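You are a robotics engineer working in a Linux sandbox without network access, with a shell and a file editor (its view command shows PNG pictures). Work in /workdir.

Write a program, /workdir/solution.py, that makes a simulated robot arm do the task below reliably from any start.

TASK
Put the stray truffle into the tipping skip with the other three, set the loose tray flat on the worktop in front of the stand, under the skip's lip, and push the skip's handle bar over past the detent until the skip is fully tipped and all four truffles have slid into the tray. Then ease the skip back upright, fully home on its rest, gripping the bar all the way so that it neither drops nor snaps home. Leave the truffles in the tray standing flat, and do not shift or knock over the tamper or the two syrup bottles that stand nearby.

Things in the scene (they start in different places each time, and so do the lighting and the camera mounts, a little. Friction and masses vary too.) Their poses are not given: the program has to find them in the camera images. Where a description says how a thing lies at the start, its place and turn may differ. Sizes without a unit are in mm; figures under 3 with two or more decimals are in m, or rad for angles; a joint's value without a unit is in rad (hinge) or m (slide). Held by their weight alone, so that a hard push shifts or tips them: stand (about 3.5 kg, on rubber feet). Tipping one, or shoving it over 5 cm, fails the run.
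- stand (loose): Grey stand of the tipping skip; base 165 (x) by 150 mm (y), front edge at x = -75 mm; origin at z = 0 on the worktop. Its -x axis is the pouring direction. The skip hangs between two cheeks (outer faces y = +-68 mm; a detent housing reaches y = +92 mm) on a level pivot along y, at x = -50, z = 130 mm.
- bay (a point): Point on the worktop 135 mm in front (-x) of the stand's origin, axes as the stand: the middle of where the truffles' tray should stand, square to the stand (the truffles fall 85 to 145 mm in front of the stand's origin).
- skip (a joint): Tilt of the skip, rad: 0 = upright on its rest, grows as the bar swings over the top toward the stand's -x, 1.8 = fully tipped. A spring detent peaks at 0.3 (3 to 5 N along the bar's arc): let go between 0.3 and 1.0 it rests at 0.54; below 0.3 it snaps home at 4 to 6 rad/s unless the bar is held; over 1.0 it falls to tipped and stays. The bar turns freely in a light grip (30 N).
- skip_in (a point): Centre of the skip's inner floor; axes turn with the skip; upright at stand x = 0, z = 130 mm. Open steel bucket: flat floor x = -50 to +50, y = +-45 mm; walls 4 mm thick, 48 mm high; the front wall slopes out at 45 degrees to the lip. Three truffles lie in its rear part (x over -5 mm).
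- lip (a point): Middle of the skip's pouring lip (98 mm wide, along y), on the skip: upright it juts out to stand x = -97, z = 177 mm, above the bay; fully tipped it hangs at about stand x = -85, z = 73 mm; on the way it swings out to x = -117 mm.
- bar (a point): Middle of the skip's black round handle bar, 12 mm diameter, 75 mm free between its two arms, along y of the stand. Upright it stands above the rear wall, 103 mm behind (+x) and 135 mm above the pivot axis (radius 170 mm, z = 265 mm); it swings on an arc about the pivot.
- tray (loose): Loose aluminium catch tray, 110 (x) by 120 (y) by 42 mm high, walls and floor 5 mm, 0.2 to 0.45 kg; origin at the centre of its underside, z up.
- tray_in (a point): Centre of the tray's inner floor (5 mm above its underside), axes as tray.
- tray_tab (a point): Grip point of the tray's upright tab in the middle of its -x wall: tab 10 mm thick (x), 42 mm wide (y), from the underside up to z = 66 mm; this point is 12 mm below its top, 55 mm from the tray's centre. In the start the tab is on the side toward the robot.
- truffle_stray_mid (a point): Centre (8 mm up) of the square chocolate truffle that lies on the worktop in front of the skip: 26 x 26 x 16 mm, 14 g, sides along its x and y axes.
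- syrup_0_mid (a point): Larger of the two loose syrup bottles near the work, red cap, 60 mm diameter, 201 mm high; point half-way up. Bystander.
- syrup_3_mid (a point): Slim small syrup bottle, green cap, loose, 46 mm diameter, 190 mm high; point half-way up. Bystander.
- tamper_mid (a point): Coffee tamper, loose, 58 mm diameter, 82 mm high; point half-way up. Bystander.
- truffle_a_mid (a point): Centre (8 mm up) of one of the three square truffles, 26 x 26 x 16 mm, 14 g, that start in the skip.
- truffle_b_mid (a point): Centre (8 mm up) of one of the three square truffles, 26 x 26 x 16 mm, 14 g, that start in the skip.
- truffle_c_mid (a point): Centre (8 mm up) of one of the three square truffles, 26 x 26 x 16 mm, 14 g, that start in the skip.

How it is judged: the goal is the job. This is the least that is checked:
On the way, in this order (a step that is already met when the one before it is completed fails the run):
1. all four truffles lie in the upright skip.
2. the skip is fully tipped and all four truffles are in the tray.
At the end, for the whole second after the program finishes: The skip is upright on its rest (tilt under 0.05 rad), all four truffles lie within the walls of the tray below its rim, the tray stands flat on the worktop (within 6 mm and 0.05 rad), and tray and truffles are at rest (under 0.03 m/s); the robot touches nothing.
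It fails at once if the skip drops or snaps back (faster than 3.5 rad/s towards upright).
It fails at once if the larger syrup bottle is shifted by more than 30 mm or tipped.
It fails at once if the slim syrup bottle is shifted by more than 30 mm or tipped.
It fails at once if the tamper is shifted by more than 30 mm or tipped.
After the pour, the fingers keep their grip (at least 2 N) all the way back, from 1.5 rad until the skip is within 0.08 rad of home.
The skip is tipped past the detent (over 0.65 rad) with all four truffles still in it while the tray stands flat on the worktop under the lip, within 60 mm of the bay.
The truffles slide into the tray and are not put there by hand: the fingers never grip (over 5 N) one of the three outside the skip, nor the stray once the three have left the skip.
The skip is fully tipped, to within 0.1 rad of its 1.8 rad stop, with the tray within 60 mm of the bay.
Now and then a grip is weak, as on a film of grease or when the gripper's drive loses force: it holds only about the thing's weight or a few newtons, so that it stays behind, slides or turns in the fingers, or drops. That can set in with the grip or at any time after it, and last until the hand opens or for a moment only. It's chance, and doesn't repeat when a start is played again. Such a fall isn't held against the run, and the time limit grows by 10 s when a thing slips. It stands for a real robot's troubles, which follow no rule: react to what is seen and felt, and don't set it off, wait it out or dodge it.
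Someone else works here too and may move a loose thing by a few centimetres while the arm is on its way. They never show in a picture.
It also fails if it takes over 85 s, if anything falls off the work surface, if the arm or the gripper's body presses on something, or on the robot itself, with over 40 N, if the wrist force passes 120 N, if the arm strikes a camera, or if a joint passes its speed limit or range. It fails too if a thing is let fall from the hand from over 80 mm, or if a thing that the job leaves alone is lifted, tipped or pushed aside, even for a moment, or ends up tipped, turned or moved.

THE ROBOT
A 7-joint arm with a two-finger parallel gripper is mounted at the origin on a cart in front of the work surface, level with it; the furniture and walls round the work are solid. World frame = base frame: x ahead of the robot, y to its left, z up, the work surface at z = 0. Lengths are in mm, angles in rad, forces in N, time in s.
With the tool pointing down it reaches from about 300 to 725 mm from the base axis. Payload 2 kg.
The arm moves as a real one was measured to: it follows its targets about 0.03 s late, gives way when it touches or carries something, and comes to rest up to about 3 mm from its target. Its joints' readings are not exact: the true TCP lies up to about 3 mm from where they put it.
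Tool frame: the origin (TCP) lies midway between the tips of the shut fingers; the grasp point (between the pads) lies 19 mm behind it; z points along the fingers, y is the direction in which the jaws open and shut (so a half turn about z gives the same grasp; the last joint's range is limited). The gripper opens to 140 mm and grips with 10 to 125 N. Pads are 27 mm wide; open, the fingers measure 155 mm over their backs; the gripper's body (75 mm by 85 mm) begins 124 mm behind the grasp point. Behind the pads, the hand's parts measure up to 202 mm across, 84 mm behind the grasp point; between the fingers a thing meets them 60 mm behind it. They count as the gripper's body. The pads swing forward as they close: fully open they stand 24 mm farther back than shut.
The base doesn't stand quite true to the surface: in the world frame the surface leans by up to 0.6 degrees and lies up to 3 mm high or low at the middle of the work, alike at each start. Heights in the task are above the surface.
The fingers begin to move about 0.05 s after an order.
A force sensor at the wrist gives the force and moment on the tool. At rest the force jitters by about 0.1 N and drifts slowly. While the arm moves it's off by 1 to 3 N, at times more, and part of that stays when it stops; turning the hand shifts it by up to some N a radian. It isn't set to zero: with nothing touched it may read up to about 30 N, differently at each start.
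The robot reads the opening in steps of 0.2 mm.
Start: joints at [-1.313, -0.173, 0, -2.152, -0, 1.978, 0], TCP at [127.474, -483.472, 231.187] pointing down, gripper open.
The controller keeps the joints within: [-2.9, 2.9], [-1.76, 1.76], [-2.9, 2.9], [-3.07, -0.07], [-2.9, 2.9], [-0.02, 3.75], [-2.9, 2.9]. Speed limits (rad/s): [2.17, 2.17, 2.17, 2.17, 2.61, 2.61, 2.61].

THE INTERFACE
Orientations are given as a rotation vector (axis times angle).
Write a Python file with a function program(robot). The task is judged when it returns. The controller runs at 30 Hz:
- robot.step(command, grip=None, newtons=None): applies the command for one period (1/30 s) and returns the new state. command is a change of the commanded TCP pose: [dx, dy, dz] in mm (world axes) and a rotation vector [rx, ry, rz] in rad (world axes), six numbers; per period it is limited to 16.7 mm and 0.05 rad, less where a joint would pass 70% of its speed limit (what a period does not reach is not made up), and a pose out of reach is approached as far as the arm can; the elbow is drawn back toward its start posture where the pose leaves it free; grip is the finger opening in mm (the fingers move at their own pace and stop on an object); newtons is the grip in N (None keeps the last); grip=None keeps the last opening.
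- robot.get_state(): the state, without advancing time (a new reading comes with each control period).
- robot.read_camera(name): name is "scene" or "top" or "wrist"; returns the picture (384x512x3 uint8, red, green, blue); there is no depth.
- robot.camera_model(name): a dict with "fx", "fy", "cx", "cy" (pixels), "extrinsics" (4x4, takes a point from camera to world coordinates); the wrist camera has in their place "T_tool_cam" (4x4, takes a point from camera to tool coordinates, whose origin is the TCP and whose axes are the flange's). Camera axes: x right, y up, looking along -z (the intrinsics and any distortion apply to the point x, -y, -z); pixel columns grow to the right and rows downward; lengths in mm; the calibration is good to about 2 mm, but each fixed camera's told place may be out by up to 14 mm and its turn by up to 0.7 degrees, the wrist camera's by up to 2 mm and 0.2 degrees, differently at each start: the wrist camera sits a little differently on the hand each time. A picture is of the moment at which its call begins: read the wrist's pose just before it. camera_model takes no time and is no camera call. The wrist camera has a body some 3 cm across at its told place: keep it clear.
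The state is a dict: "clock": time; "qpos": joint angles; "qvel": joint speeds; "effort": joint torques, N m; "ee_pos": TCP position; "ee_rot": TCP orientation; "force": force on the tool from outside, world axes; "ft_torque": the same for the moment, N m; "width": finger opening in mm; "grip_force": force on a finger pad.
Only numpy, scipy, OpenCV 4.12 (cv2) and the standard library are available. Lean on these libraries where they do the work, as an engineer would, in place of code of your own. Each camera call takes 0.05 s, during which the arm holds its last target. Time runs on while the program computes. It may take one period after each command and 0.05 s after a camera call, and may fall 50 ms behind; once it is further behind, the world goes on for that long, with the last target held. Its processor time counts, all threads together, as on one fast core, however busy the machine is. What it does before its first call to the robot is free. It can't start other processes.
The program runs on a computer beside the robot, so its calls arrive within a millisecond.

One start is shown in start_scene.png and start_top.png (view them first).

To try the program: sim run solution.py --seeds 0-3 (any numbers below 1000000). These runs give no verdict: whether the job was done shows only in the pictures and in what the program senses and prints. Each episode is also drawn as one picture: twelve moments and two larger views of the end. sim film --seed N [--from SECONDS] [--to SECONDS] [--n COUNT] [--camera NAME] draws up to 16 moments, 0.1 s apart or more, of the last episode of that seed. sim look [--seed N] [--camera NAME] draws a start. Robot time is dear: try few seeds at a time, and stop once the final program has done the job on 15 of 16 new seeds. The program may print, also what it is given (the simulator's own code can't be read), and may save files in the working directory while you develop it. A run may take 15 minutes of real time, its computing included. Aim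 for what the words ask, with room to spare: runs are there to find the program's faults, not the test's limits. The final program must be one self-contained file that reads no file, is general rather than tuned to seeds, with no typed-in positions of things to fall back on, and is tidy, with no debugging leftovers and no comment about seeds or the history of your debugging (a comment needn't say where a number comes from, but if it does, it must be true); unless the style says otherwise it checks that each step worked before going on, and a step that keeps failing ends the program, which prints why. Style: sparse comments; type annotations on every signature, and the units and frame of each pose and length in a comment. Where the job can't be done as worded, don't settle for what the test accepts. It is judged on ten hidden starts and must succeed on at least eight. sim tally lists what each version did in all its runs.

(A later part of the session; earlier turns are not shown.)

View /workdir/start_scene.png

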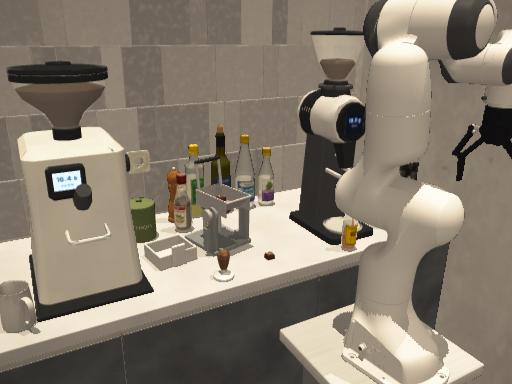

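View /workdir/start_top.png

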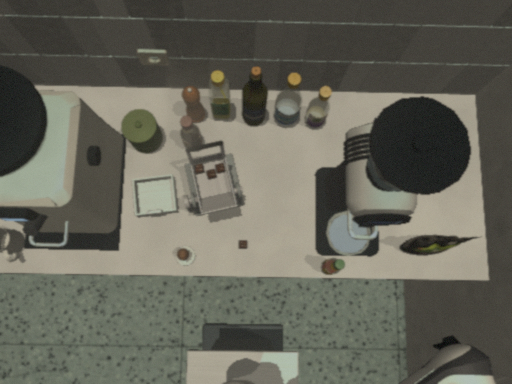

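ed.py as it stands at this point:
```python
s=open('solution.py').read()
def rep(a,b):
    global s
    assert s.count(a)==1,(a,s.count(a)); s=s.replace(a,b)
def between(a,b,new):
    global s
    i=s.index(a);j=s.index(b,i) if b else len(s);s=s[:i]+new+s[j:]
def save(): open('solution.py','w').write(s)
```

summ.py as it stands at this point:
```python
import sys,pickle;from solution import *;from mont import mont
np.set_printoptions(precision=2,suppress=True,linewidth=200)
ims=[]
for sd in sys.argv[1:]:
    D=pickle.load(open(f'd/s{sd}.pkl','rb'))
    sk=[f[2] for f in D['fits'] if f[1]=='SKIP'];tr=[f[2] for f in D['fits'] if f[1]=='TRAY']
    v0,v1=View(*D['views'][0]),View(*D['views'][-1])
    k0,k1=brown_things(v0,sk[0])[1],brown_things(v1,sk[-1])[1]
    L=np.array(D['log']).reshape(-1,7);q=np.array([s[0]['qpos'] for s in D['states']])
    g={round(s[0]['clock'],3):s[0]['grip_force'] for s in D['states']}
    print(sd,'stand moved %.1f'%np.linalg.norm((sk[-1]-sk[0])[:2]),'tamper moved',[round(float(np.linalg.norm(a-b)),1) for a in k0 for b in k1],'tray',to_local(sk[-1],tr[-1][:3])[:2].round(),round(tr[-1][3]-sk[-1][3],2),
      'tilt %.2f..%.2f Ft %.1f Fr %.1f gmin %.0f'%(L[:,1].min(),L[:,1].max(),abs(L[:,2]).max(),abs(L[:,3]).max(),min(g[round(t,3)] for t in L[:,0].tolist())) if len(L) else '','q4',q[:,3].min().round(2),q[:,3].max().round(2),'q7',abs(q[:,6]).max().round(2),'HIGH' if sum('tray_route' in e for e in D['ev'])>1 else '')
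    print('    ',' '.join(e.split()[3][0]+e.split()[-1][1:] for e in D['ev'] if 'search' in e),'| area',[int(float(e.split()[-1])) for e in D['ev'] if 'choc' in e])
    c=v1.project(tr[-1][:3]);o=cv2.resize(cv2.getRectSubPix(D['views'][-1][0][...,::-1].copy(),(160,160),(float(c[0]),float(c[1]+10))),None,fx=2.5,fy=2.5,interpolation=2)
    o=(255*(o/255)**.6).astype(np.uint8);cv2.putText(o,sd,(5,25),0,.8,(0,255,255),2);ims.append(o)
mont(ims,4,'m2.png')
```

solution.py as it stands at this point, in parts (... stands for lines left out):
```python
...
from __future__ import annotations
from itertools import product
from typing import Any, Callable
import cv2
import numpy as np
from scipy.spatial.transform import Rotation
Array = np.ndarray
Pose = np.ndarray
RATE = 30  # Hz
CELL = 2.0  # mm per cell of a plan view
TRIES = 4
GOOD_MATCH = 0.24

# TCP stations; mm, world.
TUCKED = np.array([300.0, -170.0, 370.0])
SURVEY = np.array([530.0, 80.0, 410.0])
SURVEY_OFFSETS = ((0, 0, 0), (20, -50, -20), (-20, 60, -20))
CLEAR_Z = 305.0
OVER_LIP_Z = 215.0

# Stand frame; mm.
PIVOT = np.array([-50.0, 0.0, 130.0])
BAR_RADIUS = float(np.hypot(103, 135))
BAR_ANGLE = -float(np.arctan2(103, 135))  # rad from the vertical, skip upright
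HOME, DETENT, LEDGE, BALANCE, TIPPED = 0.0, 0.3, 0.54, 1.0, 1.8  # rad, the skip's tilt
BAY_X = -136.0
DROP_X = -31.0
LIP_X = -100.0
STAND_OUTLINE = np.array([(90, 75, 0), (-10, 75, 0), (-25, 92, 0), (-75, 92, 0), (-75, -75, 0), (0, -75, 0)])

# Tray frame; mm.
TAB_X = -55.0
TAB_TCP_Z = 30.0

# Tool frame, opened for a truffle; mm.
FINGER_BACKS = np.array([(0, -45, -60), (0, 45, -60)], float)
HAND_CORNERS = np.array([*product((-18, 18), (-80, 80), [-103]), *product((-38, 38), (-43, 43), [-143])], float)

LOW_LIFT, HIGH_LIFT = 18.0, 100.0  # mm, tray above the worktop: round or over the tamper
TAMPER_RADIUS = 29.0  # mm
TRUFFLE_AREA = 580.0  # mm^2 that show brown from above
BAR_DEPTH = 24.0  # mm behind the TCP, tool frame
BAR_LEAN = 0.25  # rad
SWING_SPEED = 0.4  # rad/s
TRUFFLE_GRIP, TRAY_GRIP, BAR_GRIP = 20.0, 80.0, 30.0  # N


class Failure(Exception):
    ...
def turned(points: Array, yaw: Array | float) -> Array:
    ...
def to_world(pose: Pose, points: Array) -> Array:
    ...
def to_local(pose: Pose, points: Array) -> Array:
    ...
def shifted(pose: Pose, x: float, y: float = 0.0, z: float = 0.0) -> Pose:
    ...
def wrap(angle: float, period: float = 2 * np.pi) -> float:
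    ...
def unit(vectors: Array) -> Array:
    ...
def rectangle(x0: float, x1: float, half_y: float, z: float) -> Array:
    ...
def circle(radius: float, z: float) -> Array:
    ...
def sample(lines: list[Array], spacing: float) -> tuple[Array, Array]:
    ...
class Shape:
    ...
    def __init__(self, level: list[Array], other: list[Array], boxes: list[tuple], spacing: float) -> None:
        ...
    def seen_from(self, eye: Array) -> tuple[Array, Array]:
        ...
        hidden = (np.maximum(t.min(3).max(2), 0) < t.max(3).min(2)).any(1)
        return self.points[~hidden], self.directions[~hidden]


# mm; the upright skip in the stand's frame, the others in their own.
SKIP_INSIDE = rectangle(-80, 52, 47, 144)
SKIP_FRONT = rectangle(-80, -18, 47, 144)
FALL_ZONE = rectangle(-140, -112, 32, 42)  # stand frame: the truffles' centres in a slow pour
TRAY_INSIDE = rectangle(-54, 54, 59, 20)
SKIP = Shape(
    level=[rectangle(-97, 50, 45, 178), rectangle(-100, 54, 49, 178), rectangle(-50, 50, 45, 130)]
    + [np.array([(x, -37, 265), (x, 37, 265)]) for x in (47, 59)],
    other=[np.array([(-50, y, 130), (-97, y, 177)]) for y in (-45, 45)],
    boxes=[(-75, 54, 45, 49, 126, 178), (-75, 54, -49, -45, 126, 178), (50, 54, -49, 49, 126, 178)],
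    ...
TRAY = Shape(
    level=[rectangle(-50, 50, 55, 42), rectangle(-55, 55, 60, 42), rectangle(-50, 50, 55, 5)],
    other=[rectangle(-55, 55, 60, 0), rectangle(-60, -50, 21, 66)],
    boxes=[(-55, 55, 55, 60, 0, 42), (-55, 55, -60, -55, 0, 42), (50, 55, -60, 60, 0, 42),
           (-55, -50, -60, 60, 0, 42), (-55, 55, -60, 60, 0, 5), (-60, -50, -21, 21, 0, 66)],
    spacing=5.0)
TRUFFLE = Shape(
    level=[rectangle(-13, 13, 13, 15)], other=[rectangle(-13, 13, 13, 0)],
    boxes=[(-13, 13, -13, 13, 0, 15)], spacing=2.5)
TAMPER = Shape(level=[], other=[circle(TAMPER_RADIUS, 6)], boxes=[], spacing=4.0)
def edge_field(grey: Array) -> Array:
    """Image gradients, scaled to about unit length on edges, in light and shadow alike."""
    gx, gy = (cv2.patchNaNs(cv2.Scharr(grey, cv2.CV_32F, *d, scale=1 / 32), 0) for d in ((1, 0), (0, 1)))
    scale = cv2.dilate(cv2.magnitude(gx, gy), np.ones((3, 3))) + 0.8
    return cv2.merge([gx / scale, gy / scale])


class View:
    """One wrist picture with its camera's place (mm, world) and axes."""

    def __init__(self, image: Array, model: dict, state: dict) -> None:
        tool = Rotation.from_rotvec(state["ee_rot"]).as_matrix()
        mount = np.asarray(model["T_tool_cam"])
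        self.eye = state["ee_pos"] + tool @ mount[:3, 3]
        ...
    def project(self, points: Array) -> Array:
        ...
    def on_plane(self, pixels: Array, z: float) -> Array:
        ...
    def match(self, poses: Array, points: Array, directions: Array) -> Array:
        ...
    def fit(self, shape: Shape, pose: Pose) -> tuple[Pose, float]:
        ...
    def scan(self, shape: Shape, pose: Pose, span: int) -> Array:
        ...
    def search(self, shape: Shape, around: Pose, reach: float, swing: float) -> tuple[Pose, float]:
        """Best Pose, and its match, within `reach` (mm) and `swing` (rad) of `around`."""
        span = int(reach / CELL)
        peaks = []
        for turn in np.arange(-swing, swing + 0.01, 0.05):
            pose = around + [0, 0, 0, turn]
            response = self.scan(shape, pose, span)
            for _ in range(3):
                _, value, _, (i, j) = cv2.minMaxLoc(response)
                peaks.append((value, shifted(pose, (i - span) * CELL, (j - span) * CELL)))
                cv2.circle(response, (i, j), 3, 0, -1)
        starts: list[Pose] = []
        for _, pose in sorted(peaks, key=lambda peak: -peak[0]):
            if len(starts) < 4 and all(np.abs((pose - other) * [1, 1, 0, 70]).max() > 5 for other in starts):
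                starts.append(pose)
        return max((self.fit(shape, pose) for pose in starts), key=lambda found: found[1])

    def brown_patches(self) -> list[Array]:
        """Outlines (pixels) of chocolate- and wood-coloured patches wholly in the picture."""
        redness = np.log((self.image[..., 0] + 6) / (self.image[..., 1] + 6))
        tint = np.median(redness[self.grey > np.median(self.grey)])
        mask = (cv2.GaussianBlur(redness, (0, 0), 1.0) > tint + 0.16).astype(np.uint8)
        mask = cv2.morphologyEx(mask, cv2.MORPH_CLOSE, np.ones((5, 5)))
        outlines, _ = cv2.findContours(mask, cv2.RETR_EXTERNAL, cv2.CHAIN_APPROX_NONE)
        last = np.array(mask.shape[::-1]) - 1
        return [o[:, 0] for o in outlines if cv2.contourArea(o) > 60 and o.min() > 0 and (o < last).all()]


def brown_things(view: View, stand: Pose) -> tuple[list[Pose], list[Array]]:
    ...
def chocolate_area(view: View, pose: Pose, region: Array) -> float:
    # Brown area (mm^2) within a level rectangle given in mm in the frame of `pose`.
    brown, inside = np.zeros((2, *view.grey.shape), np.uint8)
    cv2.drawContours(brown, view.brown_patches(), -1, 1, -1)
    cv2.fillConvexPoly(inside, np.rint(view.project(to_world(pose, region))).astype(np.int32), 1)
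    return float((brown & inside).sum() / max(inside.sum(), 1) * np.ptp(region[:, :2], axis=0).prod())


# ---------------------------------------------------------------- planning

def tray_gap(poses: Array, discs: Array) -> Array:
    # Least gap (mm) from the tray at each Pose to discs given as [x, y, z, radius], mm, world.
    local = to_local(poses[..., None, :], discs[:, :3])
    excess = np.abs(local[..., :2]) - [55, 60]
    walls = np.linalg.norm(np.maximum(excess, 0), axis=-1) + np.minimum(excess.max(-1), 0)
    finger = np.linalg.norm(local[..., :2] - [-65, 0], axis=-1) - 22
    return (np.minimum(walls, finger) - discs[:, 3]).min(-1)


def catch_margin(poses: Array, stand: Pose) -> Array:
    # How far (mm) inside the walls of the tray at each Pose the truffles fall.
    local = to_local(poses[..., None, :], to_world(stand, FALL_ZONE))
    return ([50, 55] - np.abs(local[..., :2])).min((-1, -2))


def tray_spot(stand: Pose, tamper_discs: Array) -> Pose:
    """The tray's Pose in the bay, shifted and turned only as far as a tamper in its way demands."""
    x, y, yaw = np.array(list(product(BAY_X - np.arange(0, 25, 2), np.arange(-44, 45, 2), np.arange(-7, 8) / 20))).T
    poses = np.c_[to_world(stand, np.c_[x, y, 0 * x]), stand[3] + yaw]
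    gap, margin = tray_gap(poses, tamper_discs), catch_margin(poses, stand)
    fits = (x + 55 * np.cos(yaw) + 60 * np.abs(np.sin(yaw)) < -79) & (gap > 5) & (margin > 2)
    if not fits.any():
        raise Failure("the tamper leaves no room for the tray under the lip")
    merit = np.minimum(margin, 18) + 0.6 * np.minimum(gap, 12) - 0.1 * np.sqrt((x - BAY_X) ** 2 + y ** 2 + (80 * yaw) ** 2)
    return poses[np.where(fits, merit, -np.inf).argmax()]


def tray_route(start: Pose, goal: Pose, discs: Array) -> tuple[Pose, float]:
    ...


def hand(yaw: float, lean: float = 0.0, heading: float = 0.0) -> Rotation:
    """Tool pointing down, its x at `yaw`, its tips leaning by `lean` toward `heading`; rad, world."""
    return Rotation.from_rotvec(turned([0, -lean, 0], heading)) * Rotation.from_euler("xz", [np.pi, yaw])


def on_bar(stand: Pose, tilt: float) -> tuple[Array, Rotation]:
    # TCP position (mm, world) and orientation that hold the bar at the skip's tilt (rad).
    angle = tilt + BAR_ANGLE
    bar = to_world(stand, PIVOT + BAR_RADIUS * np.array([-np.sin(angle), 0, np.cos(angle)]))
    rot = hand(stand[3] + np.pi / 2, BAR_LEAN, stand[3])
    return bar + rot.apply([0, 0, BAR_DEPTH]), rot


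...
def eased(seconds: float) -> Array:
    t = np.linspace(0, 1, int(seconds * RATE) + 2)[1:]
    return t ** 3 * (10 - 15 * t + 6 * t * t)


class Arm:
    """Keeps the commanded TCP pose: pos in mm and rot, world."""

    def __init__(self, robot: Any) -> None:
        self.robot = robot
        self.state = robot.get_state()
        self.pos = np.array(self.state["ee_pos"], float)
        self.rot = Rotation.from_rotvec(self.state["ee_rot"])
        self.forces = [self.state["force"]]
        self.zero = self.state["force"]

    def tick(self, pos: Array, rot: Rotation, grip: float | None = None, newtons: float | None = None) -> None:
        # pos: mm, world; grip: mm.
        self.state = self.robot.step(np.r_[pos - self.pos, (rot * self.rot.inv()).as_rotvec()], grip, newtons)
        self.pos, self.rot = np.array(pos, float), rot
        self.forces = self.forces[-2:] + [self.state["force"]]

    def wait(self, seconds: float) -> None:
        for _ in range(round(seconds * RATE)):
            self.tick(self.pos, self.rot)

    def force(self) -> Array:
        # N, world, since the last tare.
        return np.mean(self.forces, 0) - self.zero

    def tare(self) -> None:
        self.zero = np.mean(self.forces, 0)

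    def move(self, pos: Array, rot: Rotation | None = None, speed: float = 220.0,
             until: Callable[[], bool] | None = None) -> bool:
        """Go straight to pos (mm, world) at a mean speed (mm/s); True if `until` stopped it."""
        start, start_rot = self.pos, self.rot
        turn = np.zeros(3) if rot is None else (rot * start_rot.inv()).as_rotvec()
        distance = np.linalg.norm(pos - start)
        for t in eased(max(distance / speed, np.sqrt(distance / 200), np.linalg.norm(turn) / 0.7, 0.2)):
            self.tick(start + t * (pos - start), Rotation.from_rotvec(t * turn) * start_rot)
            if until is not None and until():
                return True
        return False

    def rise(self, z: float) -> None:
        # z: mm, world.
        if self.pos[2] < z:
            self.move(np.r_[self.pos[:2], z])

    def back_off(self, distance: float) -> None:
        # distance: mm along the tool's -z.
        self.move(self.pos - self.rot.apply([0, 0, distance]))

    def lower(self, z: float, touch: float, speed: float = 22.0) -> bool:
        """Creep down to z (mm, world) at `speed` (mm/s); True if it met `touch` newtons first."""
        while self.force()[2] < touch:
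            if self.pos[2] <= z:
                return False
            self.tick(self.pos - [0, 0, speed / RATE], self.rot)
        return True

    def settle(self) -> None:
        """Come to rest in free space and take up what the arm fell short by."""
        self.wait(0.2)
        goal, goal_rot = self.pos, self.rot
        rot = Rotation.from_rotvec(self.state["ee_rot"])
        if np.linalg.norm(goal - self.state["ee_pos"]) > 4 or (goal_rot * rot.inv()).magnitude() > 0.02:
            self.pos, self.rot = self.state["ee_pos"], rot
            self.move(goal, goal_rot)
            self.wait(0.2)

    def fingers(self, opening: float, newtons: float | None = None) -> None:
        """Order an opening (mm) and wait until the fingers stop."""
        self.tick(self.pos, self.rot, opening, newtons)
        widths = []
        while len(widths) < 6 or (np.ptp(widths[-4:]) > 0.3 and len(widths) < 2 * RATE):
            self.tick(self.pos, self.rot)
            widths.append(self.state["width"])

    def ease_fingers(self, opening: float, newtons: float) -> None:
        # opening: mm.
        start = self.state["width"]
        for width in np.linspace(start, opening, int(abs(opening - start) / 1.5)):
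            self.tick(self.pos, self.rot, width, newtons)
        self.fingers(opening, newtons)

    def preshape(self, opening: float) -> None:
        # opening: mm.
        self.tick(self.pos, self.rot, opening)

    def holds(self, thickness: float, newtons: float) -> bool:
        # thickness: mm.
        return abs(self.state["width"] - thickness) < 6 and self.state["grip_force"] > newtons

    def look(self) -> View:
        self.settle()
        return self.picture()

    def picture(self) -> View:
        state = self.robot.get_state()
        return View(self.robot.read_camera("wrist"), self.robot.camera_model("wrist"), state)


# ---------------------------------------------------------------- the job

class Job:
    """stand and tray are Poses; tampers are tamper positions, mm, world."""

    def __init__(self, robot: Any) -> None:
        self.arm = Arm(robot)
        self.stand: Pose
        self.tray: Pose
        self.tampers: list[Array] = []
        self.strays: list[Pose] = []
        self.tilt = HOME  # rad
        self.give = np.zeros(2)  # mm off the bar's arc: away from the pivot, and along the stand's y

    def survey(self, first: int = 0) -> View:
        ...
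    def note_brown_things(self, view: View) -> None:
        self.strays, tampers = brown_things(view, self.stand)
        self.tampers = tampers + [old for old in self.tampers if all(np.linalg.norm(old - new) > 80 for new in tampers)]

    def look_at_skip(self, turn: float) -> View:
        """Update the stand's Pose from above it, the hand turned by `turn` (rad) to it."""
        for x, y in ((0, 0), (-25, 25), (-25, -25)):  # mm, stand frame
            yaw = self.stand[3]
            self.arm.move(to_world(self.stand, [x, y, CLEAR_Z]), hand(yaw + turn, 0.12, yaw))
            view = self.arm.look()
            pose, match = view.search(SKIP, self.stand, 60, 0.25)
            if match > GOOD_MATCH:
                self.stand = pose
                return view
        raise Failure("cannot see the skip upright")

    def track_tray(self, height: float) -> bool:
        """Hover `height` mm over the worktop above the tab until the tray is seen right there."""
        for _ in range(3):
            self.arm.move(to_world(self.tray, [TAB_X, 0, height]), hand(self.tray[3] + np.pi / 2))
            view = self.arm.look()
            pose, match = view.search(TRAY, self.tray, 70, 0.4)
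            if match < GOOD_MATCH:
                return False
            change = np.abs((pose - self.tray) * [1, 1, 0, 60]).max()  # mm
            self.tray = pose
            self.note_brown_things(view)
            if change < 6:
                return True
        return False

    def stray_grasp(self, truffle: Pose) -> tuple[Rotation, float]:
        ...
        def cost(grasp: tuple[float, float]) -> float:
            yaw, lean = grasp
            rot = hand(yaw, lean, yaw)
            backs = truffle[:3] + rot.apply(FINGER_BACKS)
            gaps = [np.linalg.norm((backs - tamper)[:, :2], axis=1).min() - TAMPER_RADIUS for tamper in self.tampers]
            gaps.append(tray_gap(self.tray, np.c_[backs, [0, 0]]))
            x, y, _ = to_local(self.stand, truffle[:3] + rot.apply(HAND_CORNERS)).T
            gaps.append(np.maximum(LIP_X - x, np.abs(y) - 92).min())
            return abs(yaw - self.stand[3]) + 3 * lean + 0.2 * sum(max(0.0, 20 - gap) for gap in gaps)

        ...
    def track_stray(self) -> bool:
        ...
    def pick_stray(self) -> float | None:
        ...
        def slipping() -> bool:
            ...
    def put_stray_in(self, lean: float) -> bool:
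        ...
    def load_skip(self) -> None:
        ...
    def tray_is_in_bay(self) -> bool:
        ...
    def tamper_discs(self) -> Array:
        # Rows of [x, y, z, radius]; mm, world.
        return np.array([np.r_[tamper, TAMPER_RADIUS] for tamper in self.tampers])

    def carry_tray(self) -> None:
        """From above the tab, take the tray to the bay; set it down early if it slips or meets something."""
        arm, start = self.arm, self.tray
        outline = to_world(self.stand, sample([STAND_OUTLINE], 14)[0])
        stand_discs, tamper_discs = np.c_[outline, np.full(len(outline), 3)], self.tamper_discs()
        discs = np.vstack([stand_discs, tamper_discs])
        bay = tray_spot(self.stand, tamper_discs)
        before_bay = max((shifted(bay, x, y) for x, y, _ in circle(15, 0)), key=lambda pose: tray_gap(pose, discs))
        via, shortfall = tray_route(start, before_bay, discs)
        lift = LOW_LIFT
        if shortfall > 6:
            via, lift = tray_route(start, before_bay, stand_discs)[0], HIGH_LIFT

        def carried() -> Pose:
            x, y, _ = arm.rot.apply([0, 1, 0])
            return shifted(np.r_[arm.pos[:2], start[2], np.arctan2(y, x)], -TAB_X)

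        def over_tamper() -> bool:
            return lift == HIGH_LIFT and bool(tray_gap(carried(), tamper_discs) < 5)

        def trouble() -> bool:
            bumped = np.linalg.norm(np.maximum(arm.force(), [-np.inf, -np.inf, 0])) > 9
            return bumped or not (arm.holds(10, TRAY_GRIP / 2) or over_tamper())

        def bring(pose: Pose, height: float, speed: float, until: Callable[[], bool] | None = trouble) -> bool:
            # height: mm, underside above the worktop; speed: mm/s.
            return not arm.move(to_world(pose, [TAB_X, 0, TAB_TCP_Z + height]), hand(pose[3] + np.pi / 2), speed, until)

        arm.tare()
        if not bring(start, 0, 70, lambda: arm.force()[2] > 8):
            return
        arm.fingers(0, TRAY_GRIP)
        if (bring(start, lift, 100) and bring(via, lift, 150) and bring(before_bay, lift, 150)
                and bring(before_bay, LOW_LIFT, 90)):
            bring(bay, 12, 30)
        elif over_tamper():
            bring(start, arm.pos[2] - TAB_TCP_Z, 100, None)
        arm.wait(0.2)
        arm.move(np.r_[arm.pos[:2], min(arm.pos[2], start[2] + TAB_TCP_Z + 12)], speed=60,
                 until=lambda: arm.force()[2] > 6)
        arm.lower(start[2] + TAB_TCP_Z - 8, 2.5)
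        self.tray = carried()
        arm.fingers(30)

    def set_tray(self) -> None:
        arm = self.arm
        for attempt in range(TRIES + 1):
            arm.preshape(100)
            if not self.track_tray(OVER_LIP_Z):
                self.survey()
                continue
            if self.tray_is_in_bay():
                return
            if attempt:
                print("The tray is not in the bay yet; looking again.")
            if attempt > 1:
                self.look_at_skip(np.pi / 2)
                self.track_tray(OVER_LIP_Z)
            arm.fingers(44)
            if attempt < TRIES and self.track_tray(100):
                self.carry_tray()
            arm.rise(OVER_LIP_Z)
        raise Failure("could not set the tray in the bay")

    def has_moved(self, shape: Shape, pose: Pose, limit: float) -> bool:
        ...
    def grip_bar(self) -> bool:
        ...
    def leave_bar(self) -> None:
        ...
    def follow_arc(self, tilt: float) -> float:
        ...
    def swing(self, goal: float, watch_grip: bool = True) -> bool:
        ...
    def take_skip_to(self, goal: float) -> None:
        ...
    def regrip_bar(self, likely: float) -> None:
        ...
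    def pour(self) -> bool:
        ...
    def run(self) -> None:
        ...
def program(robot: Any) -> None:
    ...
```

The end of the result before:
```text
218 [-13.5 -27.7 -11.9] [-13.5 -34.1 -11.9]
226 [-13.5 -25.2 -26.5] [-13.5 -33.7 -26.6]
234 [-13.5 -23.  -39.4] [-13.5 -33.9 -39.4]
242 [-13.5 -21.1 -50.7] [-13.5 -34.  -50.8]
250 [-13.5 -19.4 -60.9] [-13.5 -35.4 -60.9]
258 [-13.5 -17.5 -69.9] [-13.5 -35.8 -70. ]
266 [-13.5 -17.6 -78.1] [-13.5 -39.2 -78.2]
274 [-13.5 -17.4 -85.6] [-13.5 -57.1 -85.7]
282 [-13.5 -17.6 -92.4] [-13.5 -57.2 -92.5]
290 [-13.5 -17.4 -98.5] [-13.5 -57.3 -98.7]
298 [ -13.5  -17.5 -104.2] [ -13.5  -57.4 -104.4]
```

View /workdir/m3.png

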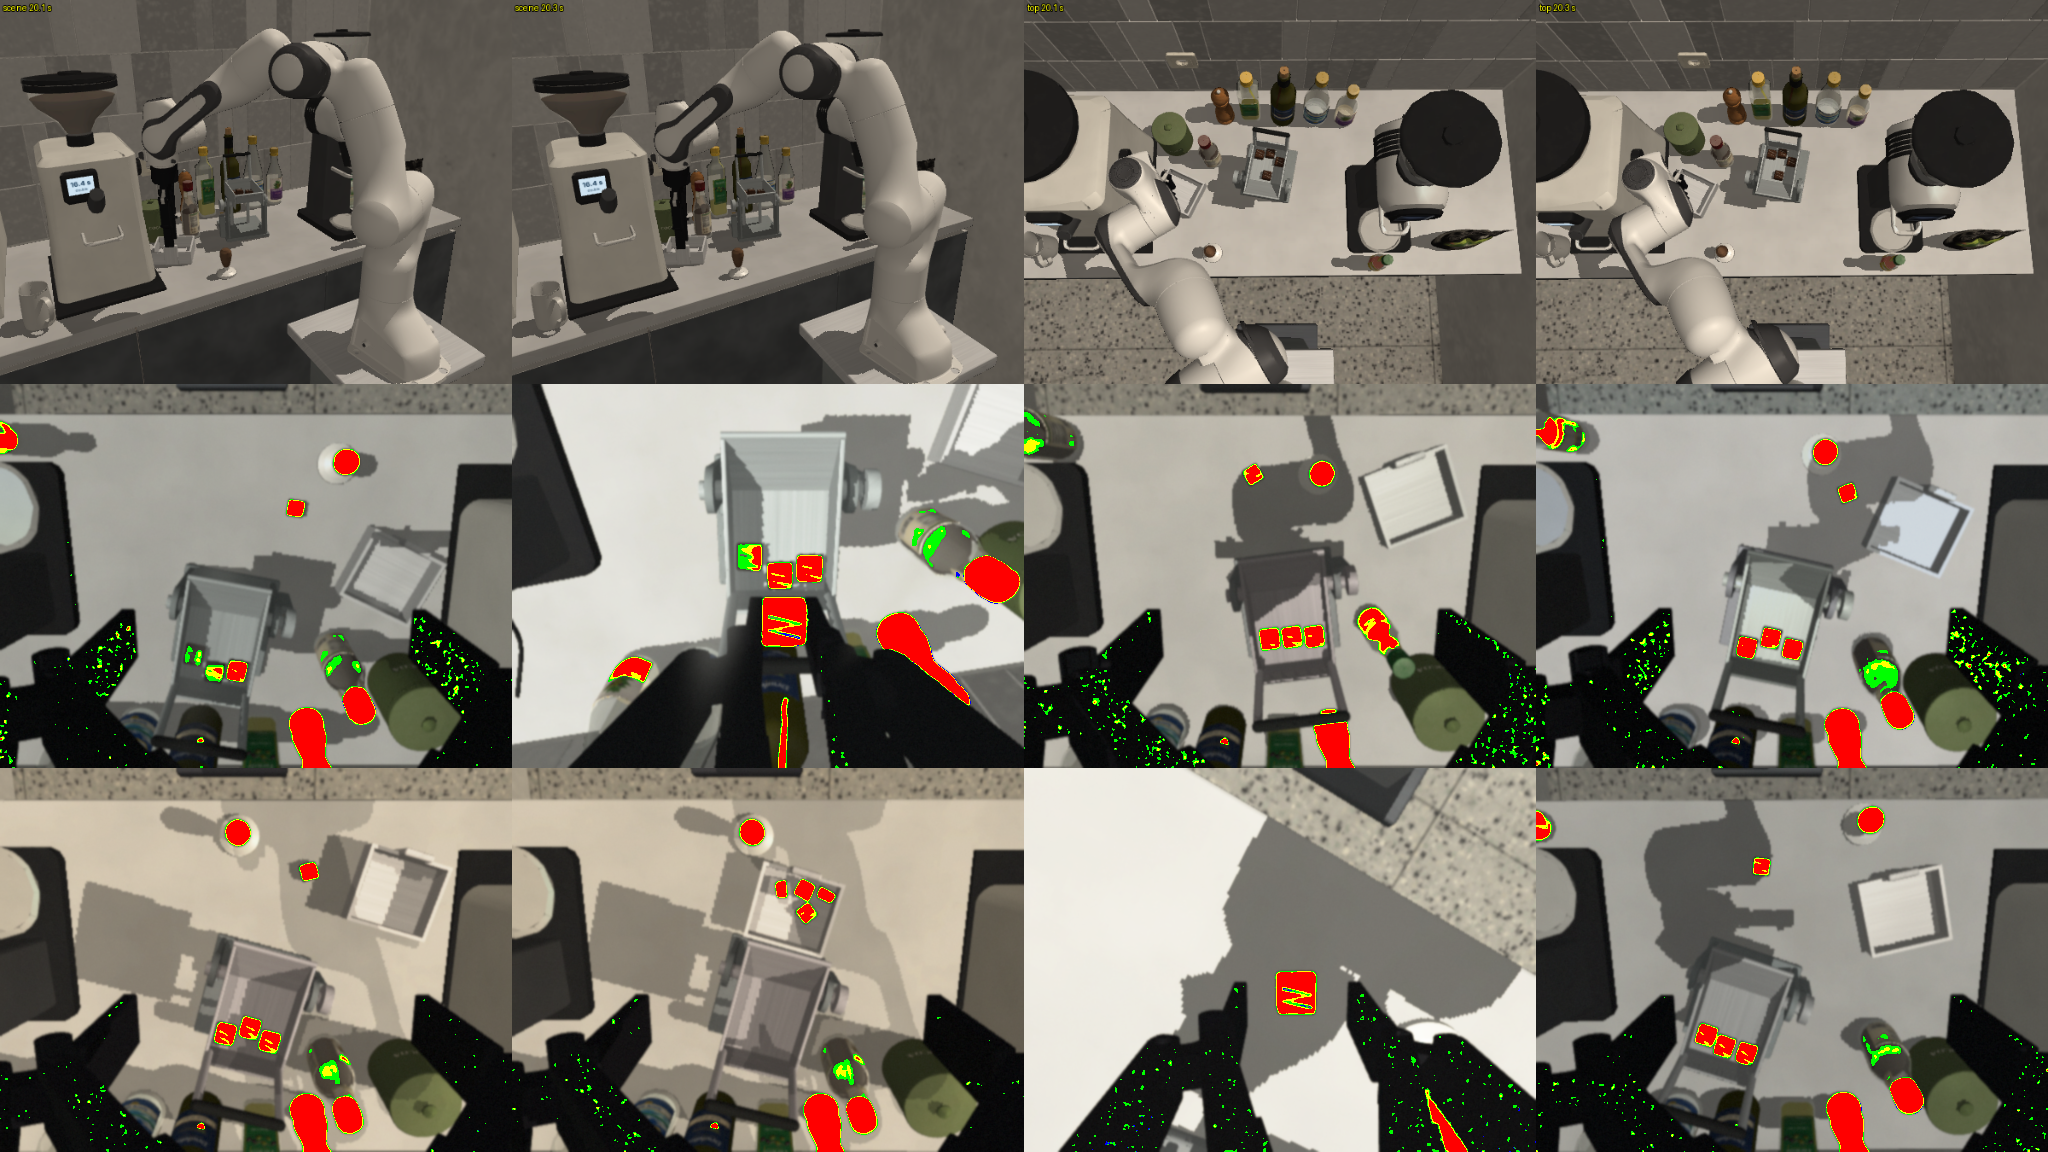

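```bash
cd /workdir; python3 - <<'E'
from ed import *
between('    def brown_patches','# ---------------------------------------------------------------- planning','''    def brown(self, ground: Array, excess: float) -> Array:
        """Mask of the pixels that are redder, by the share `excess`, than those in the mask `ground`."""
        red, green, _ = cv2.split(cv2.GaussianBlur(self.image, (0, 0), 0.8))
        tint = np.median(red[ground] / (green[ground] + 1e-3))
        mask = cv2.morphologyEx((red > (tint + excess) * green + 2).astype(np.uint8), cv2.MORPH_OPEN, np.ones((3, 3)))
        return cv2.morphologyEx(mask, cv2.MORPH_CLOSE, np.ones((7, 7)))

    def brown_patches(self) -> list[Array]:
        """Outlines (pixels) of the brown patches wholly in the picture, the clear ones before the faint."""
        bright = self.grey >= np.median(self.grey)
        last = np.array(self.grey.shape[::-1]) - 1
        return [outline[:, 0] for excess in (0.11, 0.03)
                for outline in cv2.findContours(self.brown(bright, excess), cv2.RETR_EXTERNAL, cv2.CHAIN_APPROX_NONE)[0]
                if cv2.contourArea(outline) > 60 and outline.min() > 0 and (outline < last).all()]


def brown_things(view: View, stand: Pose) -> tuple[list[Pose], list[Pose]]:
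    """Poses of the truffles and of the tampers on the worktop round the stand's front, best match first."""
    truffles, tampers = [], []
    for outline in view.brown_patches():
        middle, sides, degrees = cv2.minAreaRect(view.on_plane(outline, stand[2] + 12)[:, :2].astype(np.float32))
        pose = np.r_[middle, stand[2], np.radians(degrees)]
        x, y, _ = to_local(stand, pose[:3])
        in_skip = np.abs(to_local(stand, view.on_plane(outline.mean(0), stand[2] + 142))[:2]).max() < 52
        if in_skip or x > 60 or np.hypot(x, y) > 450 or min(sides) < 13 or max(sides) > 80:
            continue
        if min(sides) < 32 and max(sides) < 38:
            pose, match = view.fit(TRUFFLE, pose)
            truffles.append((np.r_[(pose[:2] + middle) / 2, pose[2:]], match))
        elif 28 < min(sides) < 55:
            handle = view.on_plane(outline.mean(0), stand[2] + 62)
            tampers.append(view.fit(TAMPER, np.r_[handle[:2], stand[2], 0]))
    return distinct(truffles, 20, 0.22), distinct(tampers, 40, 0.2)


def chocolate_area(view: View, pose: Pose, region: Array) -> float:
    # Brown area (mm^2) within a level rectangle given in mm in the frame of `pose`.
    corners = np.rint(view.project(to_world(pose, region))).astype(np.int32)
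    inside = cv2.fillConvexPoly(np.zeros(view.grey.shape, np.uint8), corners, 1) > 0
    return float(view.brown(inside, 0.06)[inside].mean() * np.ptp(region[:, :2], axis=0).prod())


''')
rep('''class View:''','''def distinct(found: list[tuple[Pose, float]], apart: float, least: float, lever: float = 0.0) -> list[Pose]:
    """The Poses scoring over `least`, best first, at least `apart` mm apart; yaw counts on a `lever` (mm)."""
    kept: list[Pose] = []
    for pose, score in sorted(found, key=lambda item: -item[1]):
        if score > least and all(np.abs((pose - other) * [1, 1, 0, lever]).max() > apart for other in kept):
            kept.append(pose)
    return kept


class View:''')
rep("peaks.append((value, shifted(pose, (i - span) * CELL, (j - span) * CELL)))","peaks.append((shifted(pose, (i - span) * CELL, (j - span) * CELL), value))")
between("        starts: list","        return max((self.fit","        starts = distinct(peaks, 5, -1, 70)[:4]\n")
rep("self.tampers: list[Array]","self.tampers: list[Pose]")
rep("stand and tray are Poses; tampers are tamper positions, mm, world.","The steps of the task, and the Poses of the things as last seen.")
rep("np.linalg.norm((backs - tamper)[:, :2], axis=1).min() - TAMPER_RADIUS for tamper in self.tampers]","np.linalg.norm(backs[:, :2] - disc[:2], axis=1).min() - disc[3] for disc in self.tamper_discs()]")
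rep("np.r_[tamper, T","np.r_[tamper[:3], T")
rep("        self.tampers = tampers + [old for old in self.tampers if all(np.linalg.norm(old - new) > 80 for new in tampers)]","""        unseen = [old for old in self.tampers if all(np.linalg.norm((old - new)[:2]) > 80 for new in tampers)]
        self.tampers = tampers + unseen""")
between("    excess = np.abs(local","def catch_margin",'''    excess = np.abs(local[..., None, :2] - [(0, 0), (-55, 0)]) - [(55, 60), (9, 21)]  # walls; tab and finger
    outside = np.linalg.norm(np.maximum(excess, 0), axis=-1) + np.minimum(excess.max(-1), 0)
    return (outside.min(-1) - discs[:, 3]).min(-1)


''')
rep("rectangle(-140, -112, 32, 42)","rectangle(-140, -117, 30, 42)")
rep("TAB_TCP_Z = 30.0","TAB_TCP_Z = 33.0")
rep("OVER_LIP_Z = 215.0\n","OVER_LIP_Z = 215.0\nWRIST_MAX_Y = 200.0  # keeps the forearm off the machine on the left\n")
rep("(20, -50, -20), (-20, 60, -20)","(30, -80, 0), (-20, 70, 20)")
rep('''def on_bar(''','''def tab_lean(tray: Pose) -> float:
    # Sideways lean (rad) that keeps the wrist, 350 mm behind the TCP, within WRIST_MAX_Y.
    return float(np.clip((to_world(tray, [TAB_X, 0, 0])[1] - WRIST_MAX_Y) / 350, 0, 0.35))


def on_tab(tray: Pose, lean: float, back: float = 0.0) -> tuple[Array, Rotation]:
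    # TCP position (mm, world) and orientation that hold the tab, drawn `back` mm along the tool.
    rot = hand(tray[3] + np.pi / 2, lean, tray[3] + np.pi / 2)
    return to_world(tray, [TAB_X, 0, TAB_Z]) + rot.apply([0, 0, TAB_DEPTH - back]), rot


def on_bar(''')
rep("TAB_TCP_Z = 33.0","TAB_Z = 50.0")
rep("BAR_DEPTH = 24.0 ","TAB_DEPTH, BAR_DEPTH = 18.0, 24.0 ")
between('    def track_tray','            view = self.arm.look()\n            pose, match = view.search(TRAY','''    def track_tray(self, back: float) -> bool:
        """Hover `back` mm from the grip on the tab until the tray is seen right there."""
        for _ in range(3):
            self.arm.move(*on_tab(self.tray, tab_lean(self.tray), back))
''')
between("        def carried()","        def over_tamper",'''        def carried() -> Pose:
            x, y, _ = arm.rot.apply([0, 1, 0])
            return shifted(np.r_[arm.pos - arm.rot.apply([0, 0, TAB_DEPTH]), np.arctan2(y, x)], -TAB_X, 0, -TAB_Z)

''')
rep("to_world(pose, [TAB_X, 0, TAB_TCP_Z + height]), hand(pose[3] + np.pi / 2), speed","*on_tab(shifted(pose, 0, 0, height), lean), speed")
rep("arm, start = self.arm, self.tray\n","arm, start, lean = self.arm, self.tray, tab_lean(self.tray)\n")
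between("            bring(start, arm.pos[2]","    def set_tray",'''            bring(start, carried()[2] - start[2], 100, None)
        arm.wait(0.2)
        standing = on_tab(start, lean)[0][2]  # mm, world: TCP height with the tray on the worktop
        arm.move(np.r_[arm.pos[:2], min(arm.pos[2], standing + 12)], speed=60, until=lambda: arm.force()[2] > 6)
        arm.lower(standing - 8, 2.5)
        self.tray = np.r_[carried()[:2], start[2], carried()[3]]
        arm.fingers(24)

''')
rep("if not self.track_tray(OVER_LIP_Z)","if not self.track_tray(195)")
rep("self.track_tray(OVER_LIP_Z)","self.track_tray(195)")
rep("self.track_tray(100)","self.track_tray(70)");rep("arm.fingers(44)","arm.fingers(38)")
rep("    merit = np.minimum(margin, 18) + 0.6 * np.minimum(gap, 12) - 0.1 * np.sqrt((x - BAY_X) ** 2 + y ** 2 + (80 * yaw) ** 2)","    departure = np.linalg.norm([x - BAY_X, y, 80 * yaw], axis=0)  # mm\n    merit = np.minimum(margin, 18) + 0.6 * np.minimum(gap, 12) - 0.1 * departure")
save()
E
cat > t6.py <<'E'
from solution import *
import pickle,glob
np.set_printoptions(precision=2,suppress=True,linewidth=200)
st=np.zeros(4)
for t in((-184,66),(-232.6,15.4),(-139,90),(-215,50),(-208,33),(-225,0)):
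    d=np.array([[*t,0,29.]])
    try:p=tray_spot(st,d);print(t,p,tray_gap(p,d),catch_margin(p,st))
    except Failure as e:print(t,e)
for sd in(0,3,12,23,65):
    D=pickle.load(open(f'd/s{sd}.pkl','rb'));st=D['fits'][0][2]
    for i,x in enumerate(D['views'][:14]):
        v=View(*x);a,b=brown_things(v,st);print(sd,i,[p[[0,1,3]].round(1).tolist() for p in a],[p[:2].round(1).tolist() for p in b],[round(chocolate_area(v,st,r)) for r in(SKIP_INSIDE,SKIP_FRONT)] if any(f[0]==i and f[1]=='SKIP' for f in D['fits']) else '')
E
python3 t6.py; sed -i 's/np.linalg.norm(a-b)/np.linalg.norm((a-b)[:2])/' summ.py
```

```text
(-184, 66) [-148.    -22.      0.      0.25] 5.1708356436995615 6.595785745082658
(-232.6, 15.4) [-136.  -16.    0.    0.] 5.2187083333079585 9.0
(-139, 90) [-136.   -8.    0.    0.] 9.0 17.0
(-215, 50) the tamper leaves no room for the tray under the lip
(-208, 33) the tamper leaves no room for the tray under the lip
(-225, 0) the tamper leaves no room for the tray under the lip
0 0 [[450.7, 25.2, 1.5]] [[391.0, 175.1], [720.8, 206.5]] [2056, 0]
0 1 [[450.9, 27.1, 1.5]] [] 
0 2 [[452.5, 27.1, 1.5]] [] 
0 3 [] [] [1871, 0]
0 4 [] [] [2489, 569]
0 5 [] [[391.3, 174.5]] 
0 6 [] [[391.8, 174.5]] 
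0 7 [[728.1, 207.4, 0.2]] [[391.3, 174.6]] 
0 8 [] [[391.1, 175.9], [721.0, 206.6]] [2693, 596]
0 9 [] [] 
0 10 [] [] [2441, 560]
0 11 [] [] 
0 12 [[480.2, 13.9, 0.9]] [] 
0 13 [] [] 
3 0 [[439.1, 31.9, 0.6]] [[438.9, 128.6]] [1978, 0]
3 1 [[438.8, 32.6, 0.5]] [] 
3 2 [[440.4, 33.1, 0.5]] [] 
3 3 [] [] [1892, 0]
3 4 [] [[438.9, 129.0]] [2524, 574]
3 5 [] [[440.8, 126.4]] 
3 6 [] [] 
12 0 [[465.9, 154.7, 0.4]] [[410.4, 116.0]] [1888, 0]
12 1 [[466.5, 155.1, 0.4]] [[412.9, 115.3]] 
12 2 [[466.9, 155.2, 0.4]] [[412.9, 115.5]] 
12 3 [] [] [1736, 0]
12 4 [] [] [2393, 539]
12 5 [] [] 
23 0 [[458.2, 150.7, 0.3]] [[406.4, 47.8]] [2043, 0]
23 1 [[458.2, 150.4, 0.3]] [[408.4, 46.9]] 
23 2 [[458.1, 150.1, 0.3]] [[408.4, 46.0]] 
23 3 [[571.8, 104.7, -0.3]] [] [1901, 0]
23 4 [] [] [2531, 582]
23 5 [] [] 
23 6 [] [] 
23 7 [] [] 
23 8 [] [[405.9, 47.9]] 
23 9 [] [] [2472, 581]
23 10 [] [] [2191, 604]
23 11 [] [] 
23 12 [[482.1, 85.8, -0.3]] [[406.6, 47.9]] [0, 0]
65 0 [[488.5, 131.3, 1.4]] [[423.1, 192.5]] [1622, 0]
65 1 [[489.8, 131.6, 1.4]] [[426.4, 191.8]] 
65 2 [[491.7, 131.4, 1.4]] [[427.2, 191.7]] 
65 3 [] [] [1811, 0]
65 4 [] [[712.5, 195.4]] [2477, 583]
65 5 [] [] 
65 6 [] [] 
65 7 [[701.0, 190.7, 1.4]] [] 
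65 8 [] [] 
65 9 [[700.9, 190.8, -0.2]] [] 
65 10 [] [] 
65 11 [] [] [2384, 582]
65 12 [] [] 
65 13 [[700.8, 191.0, -0.2]] []
```

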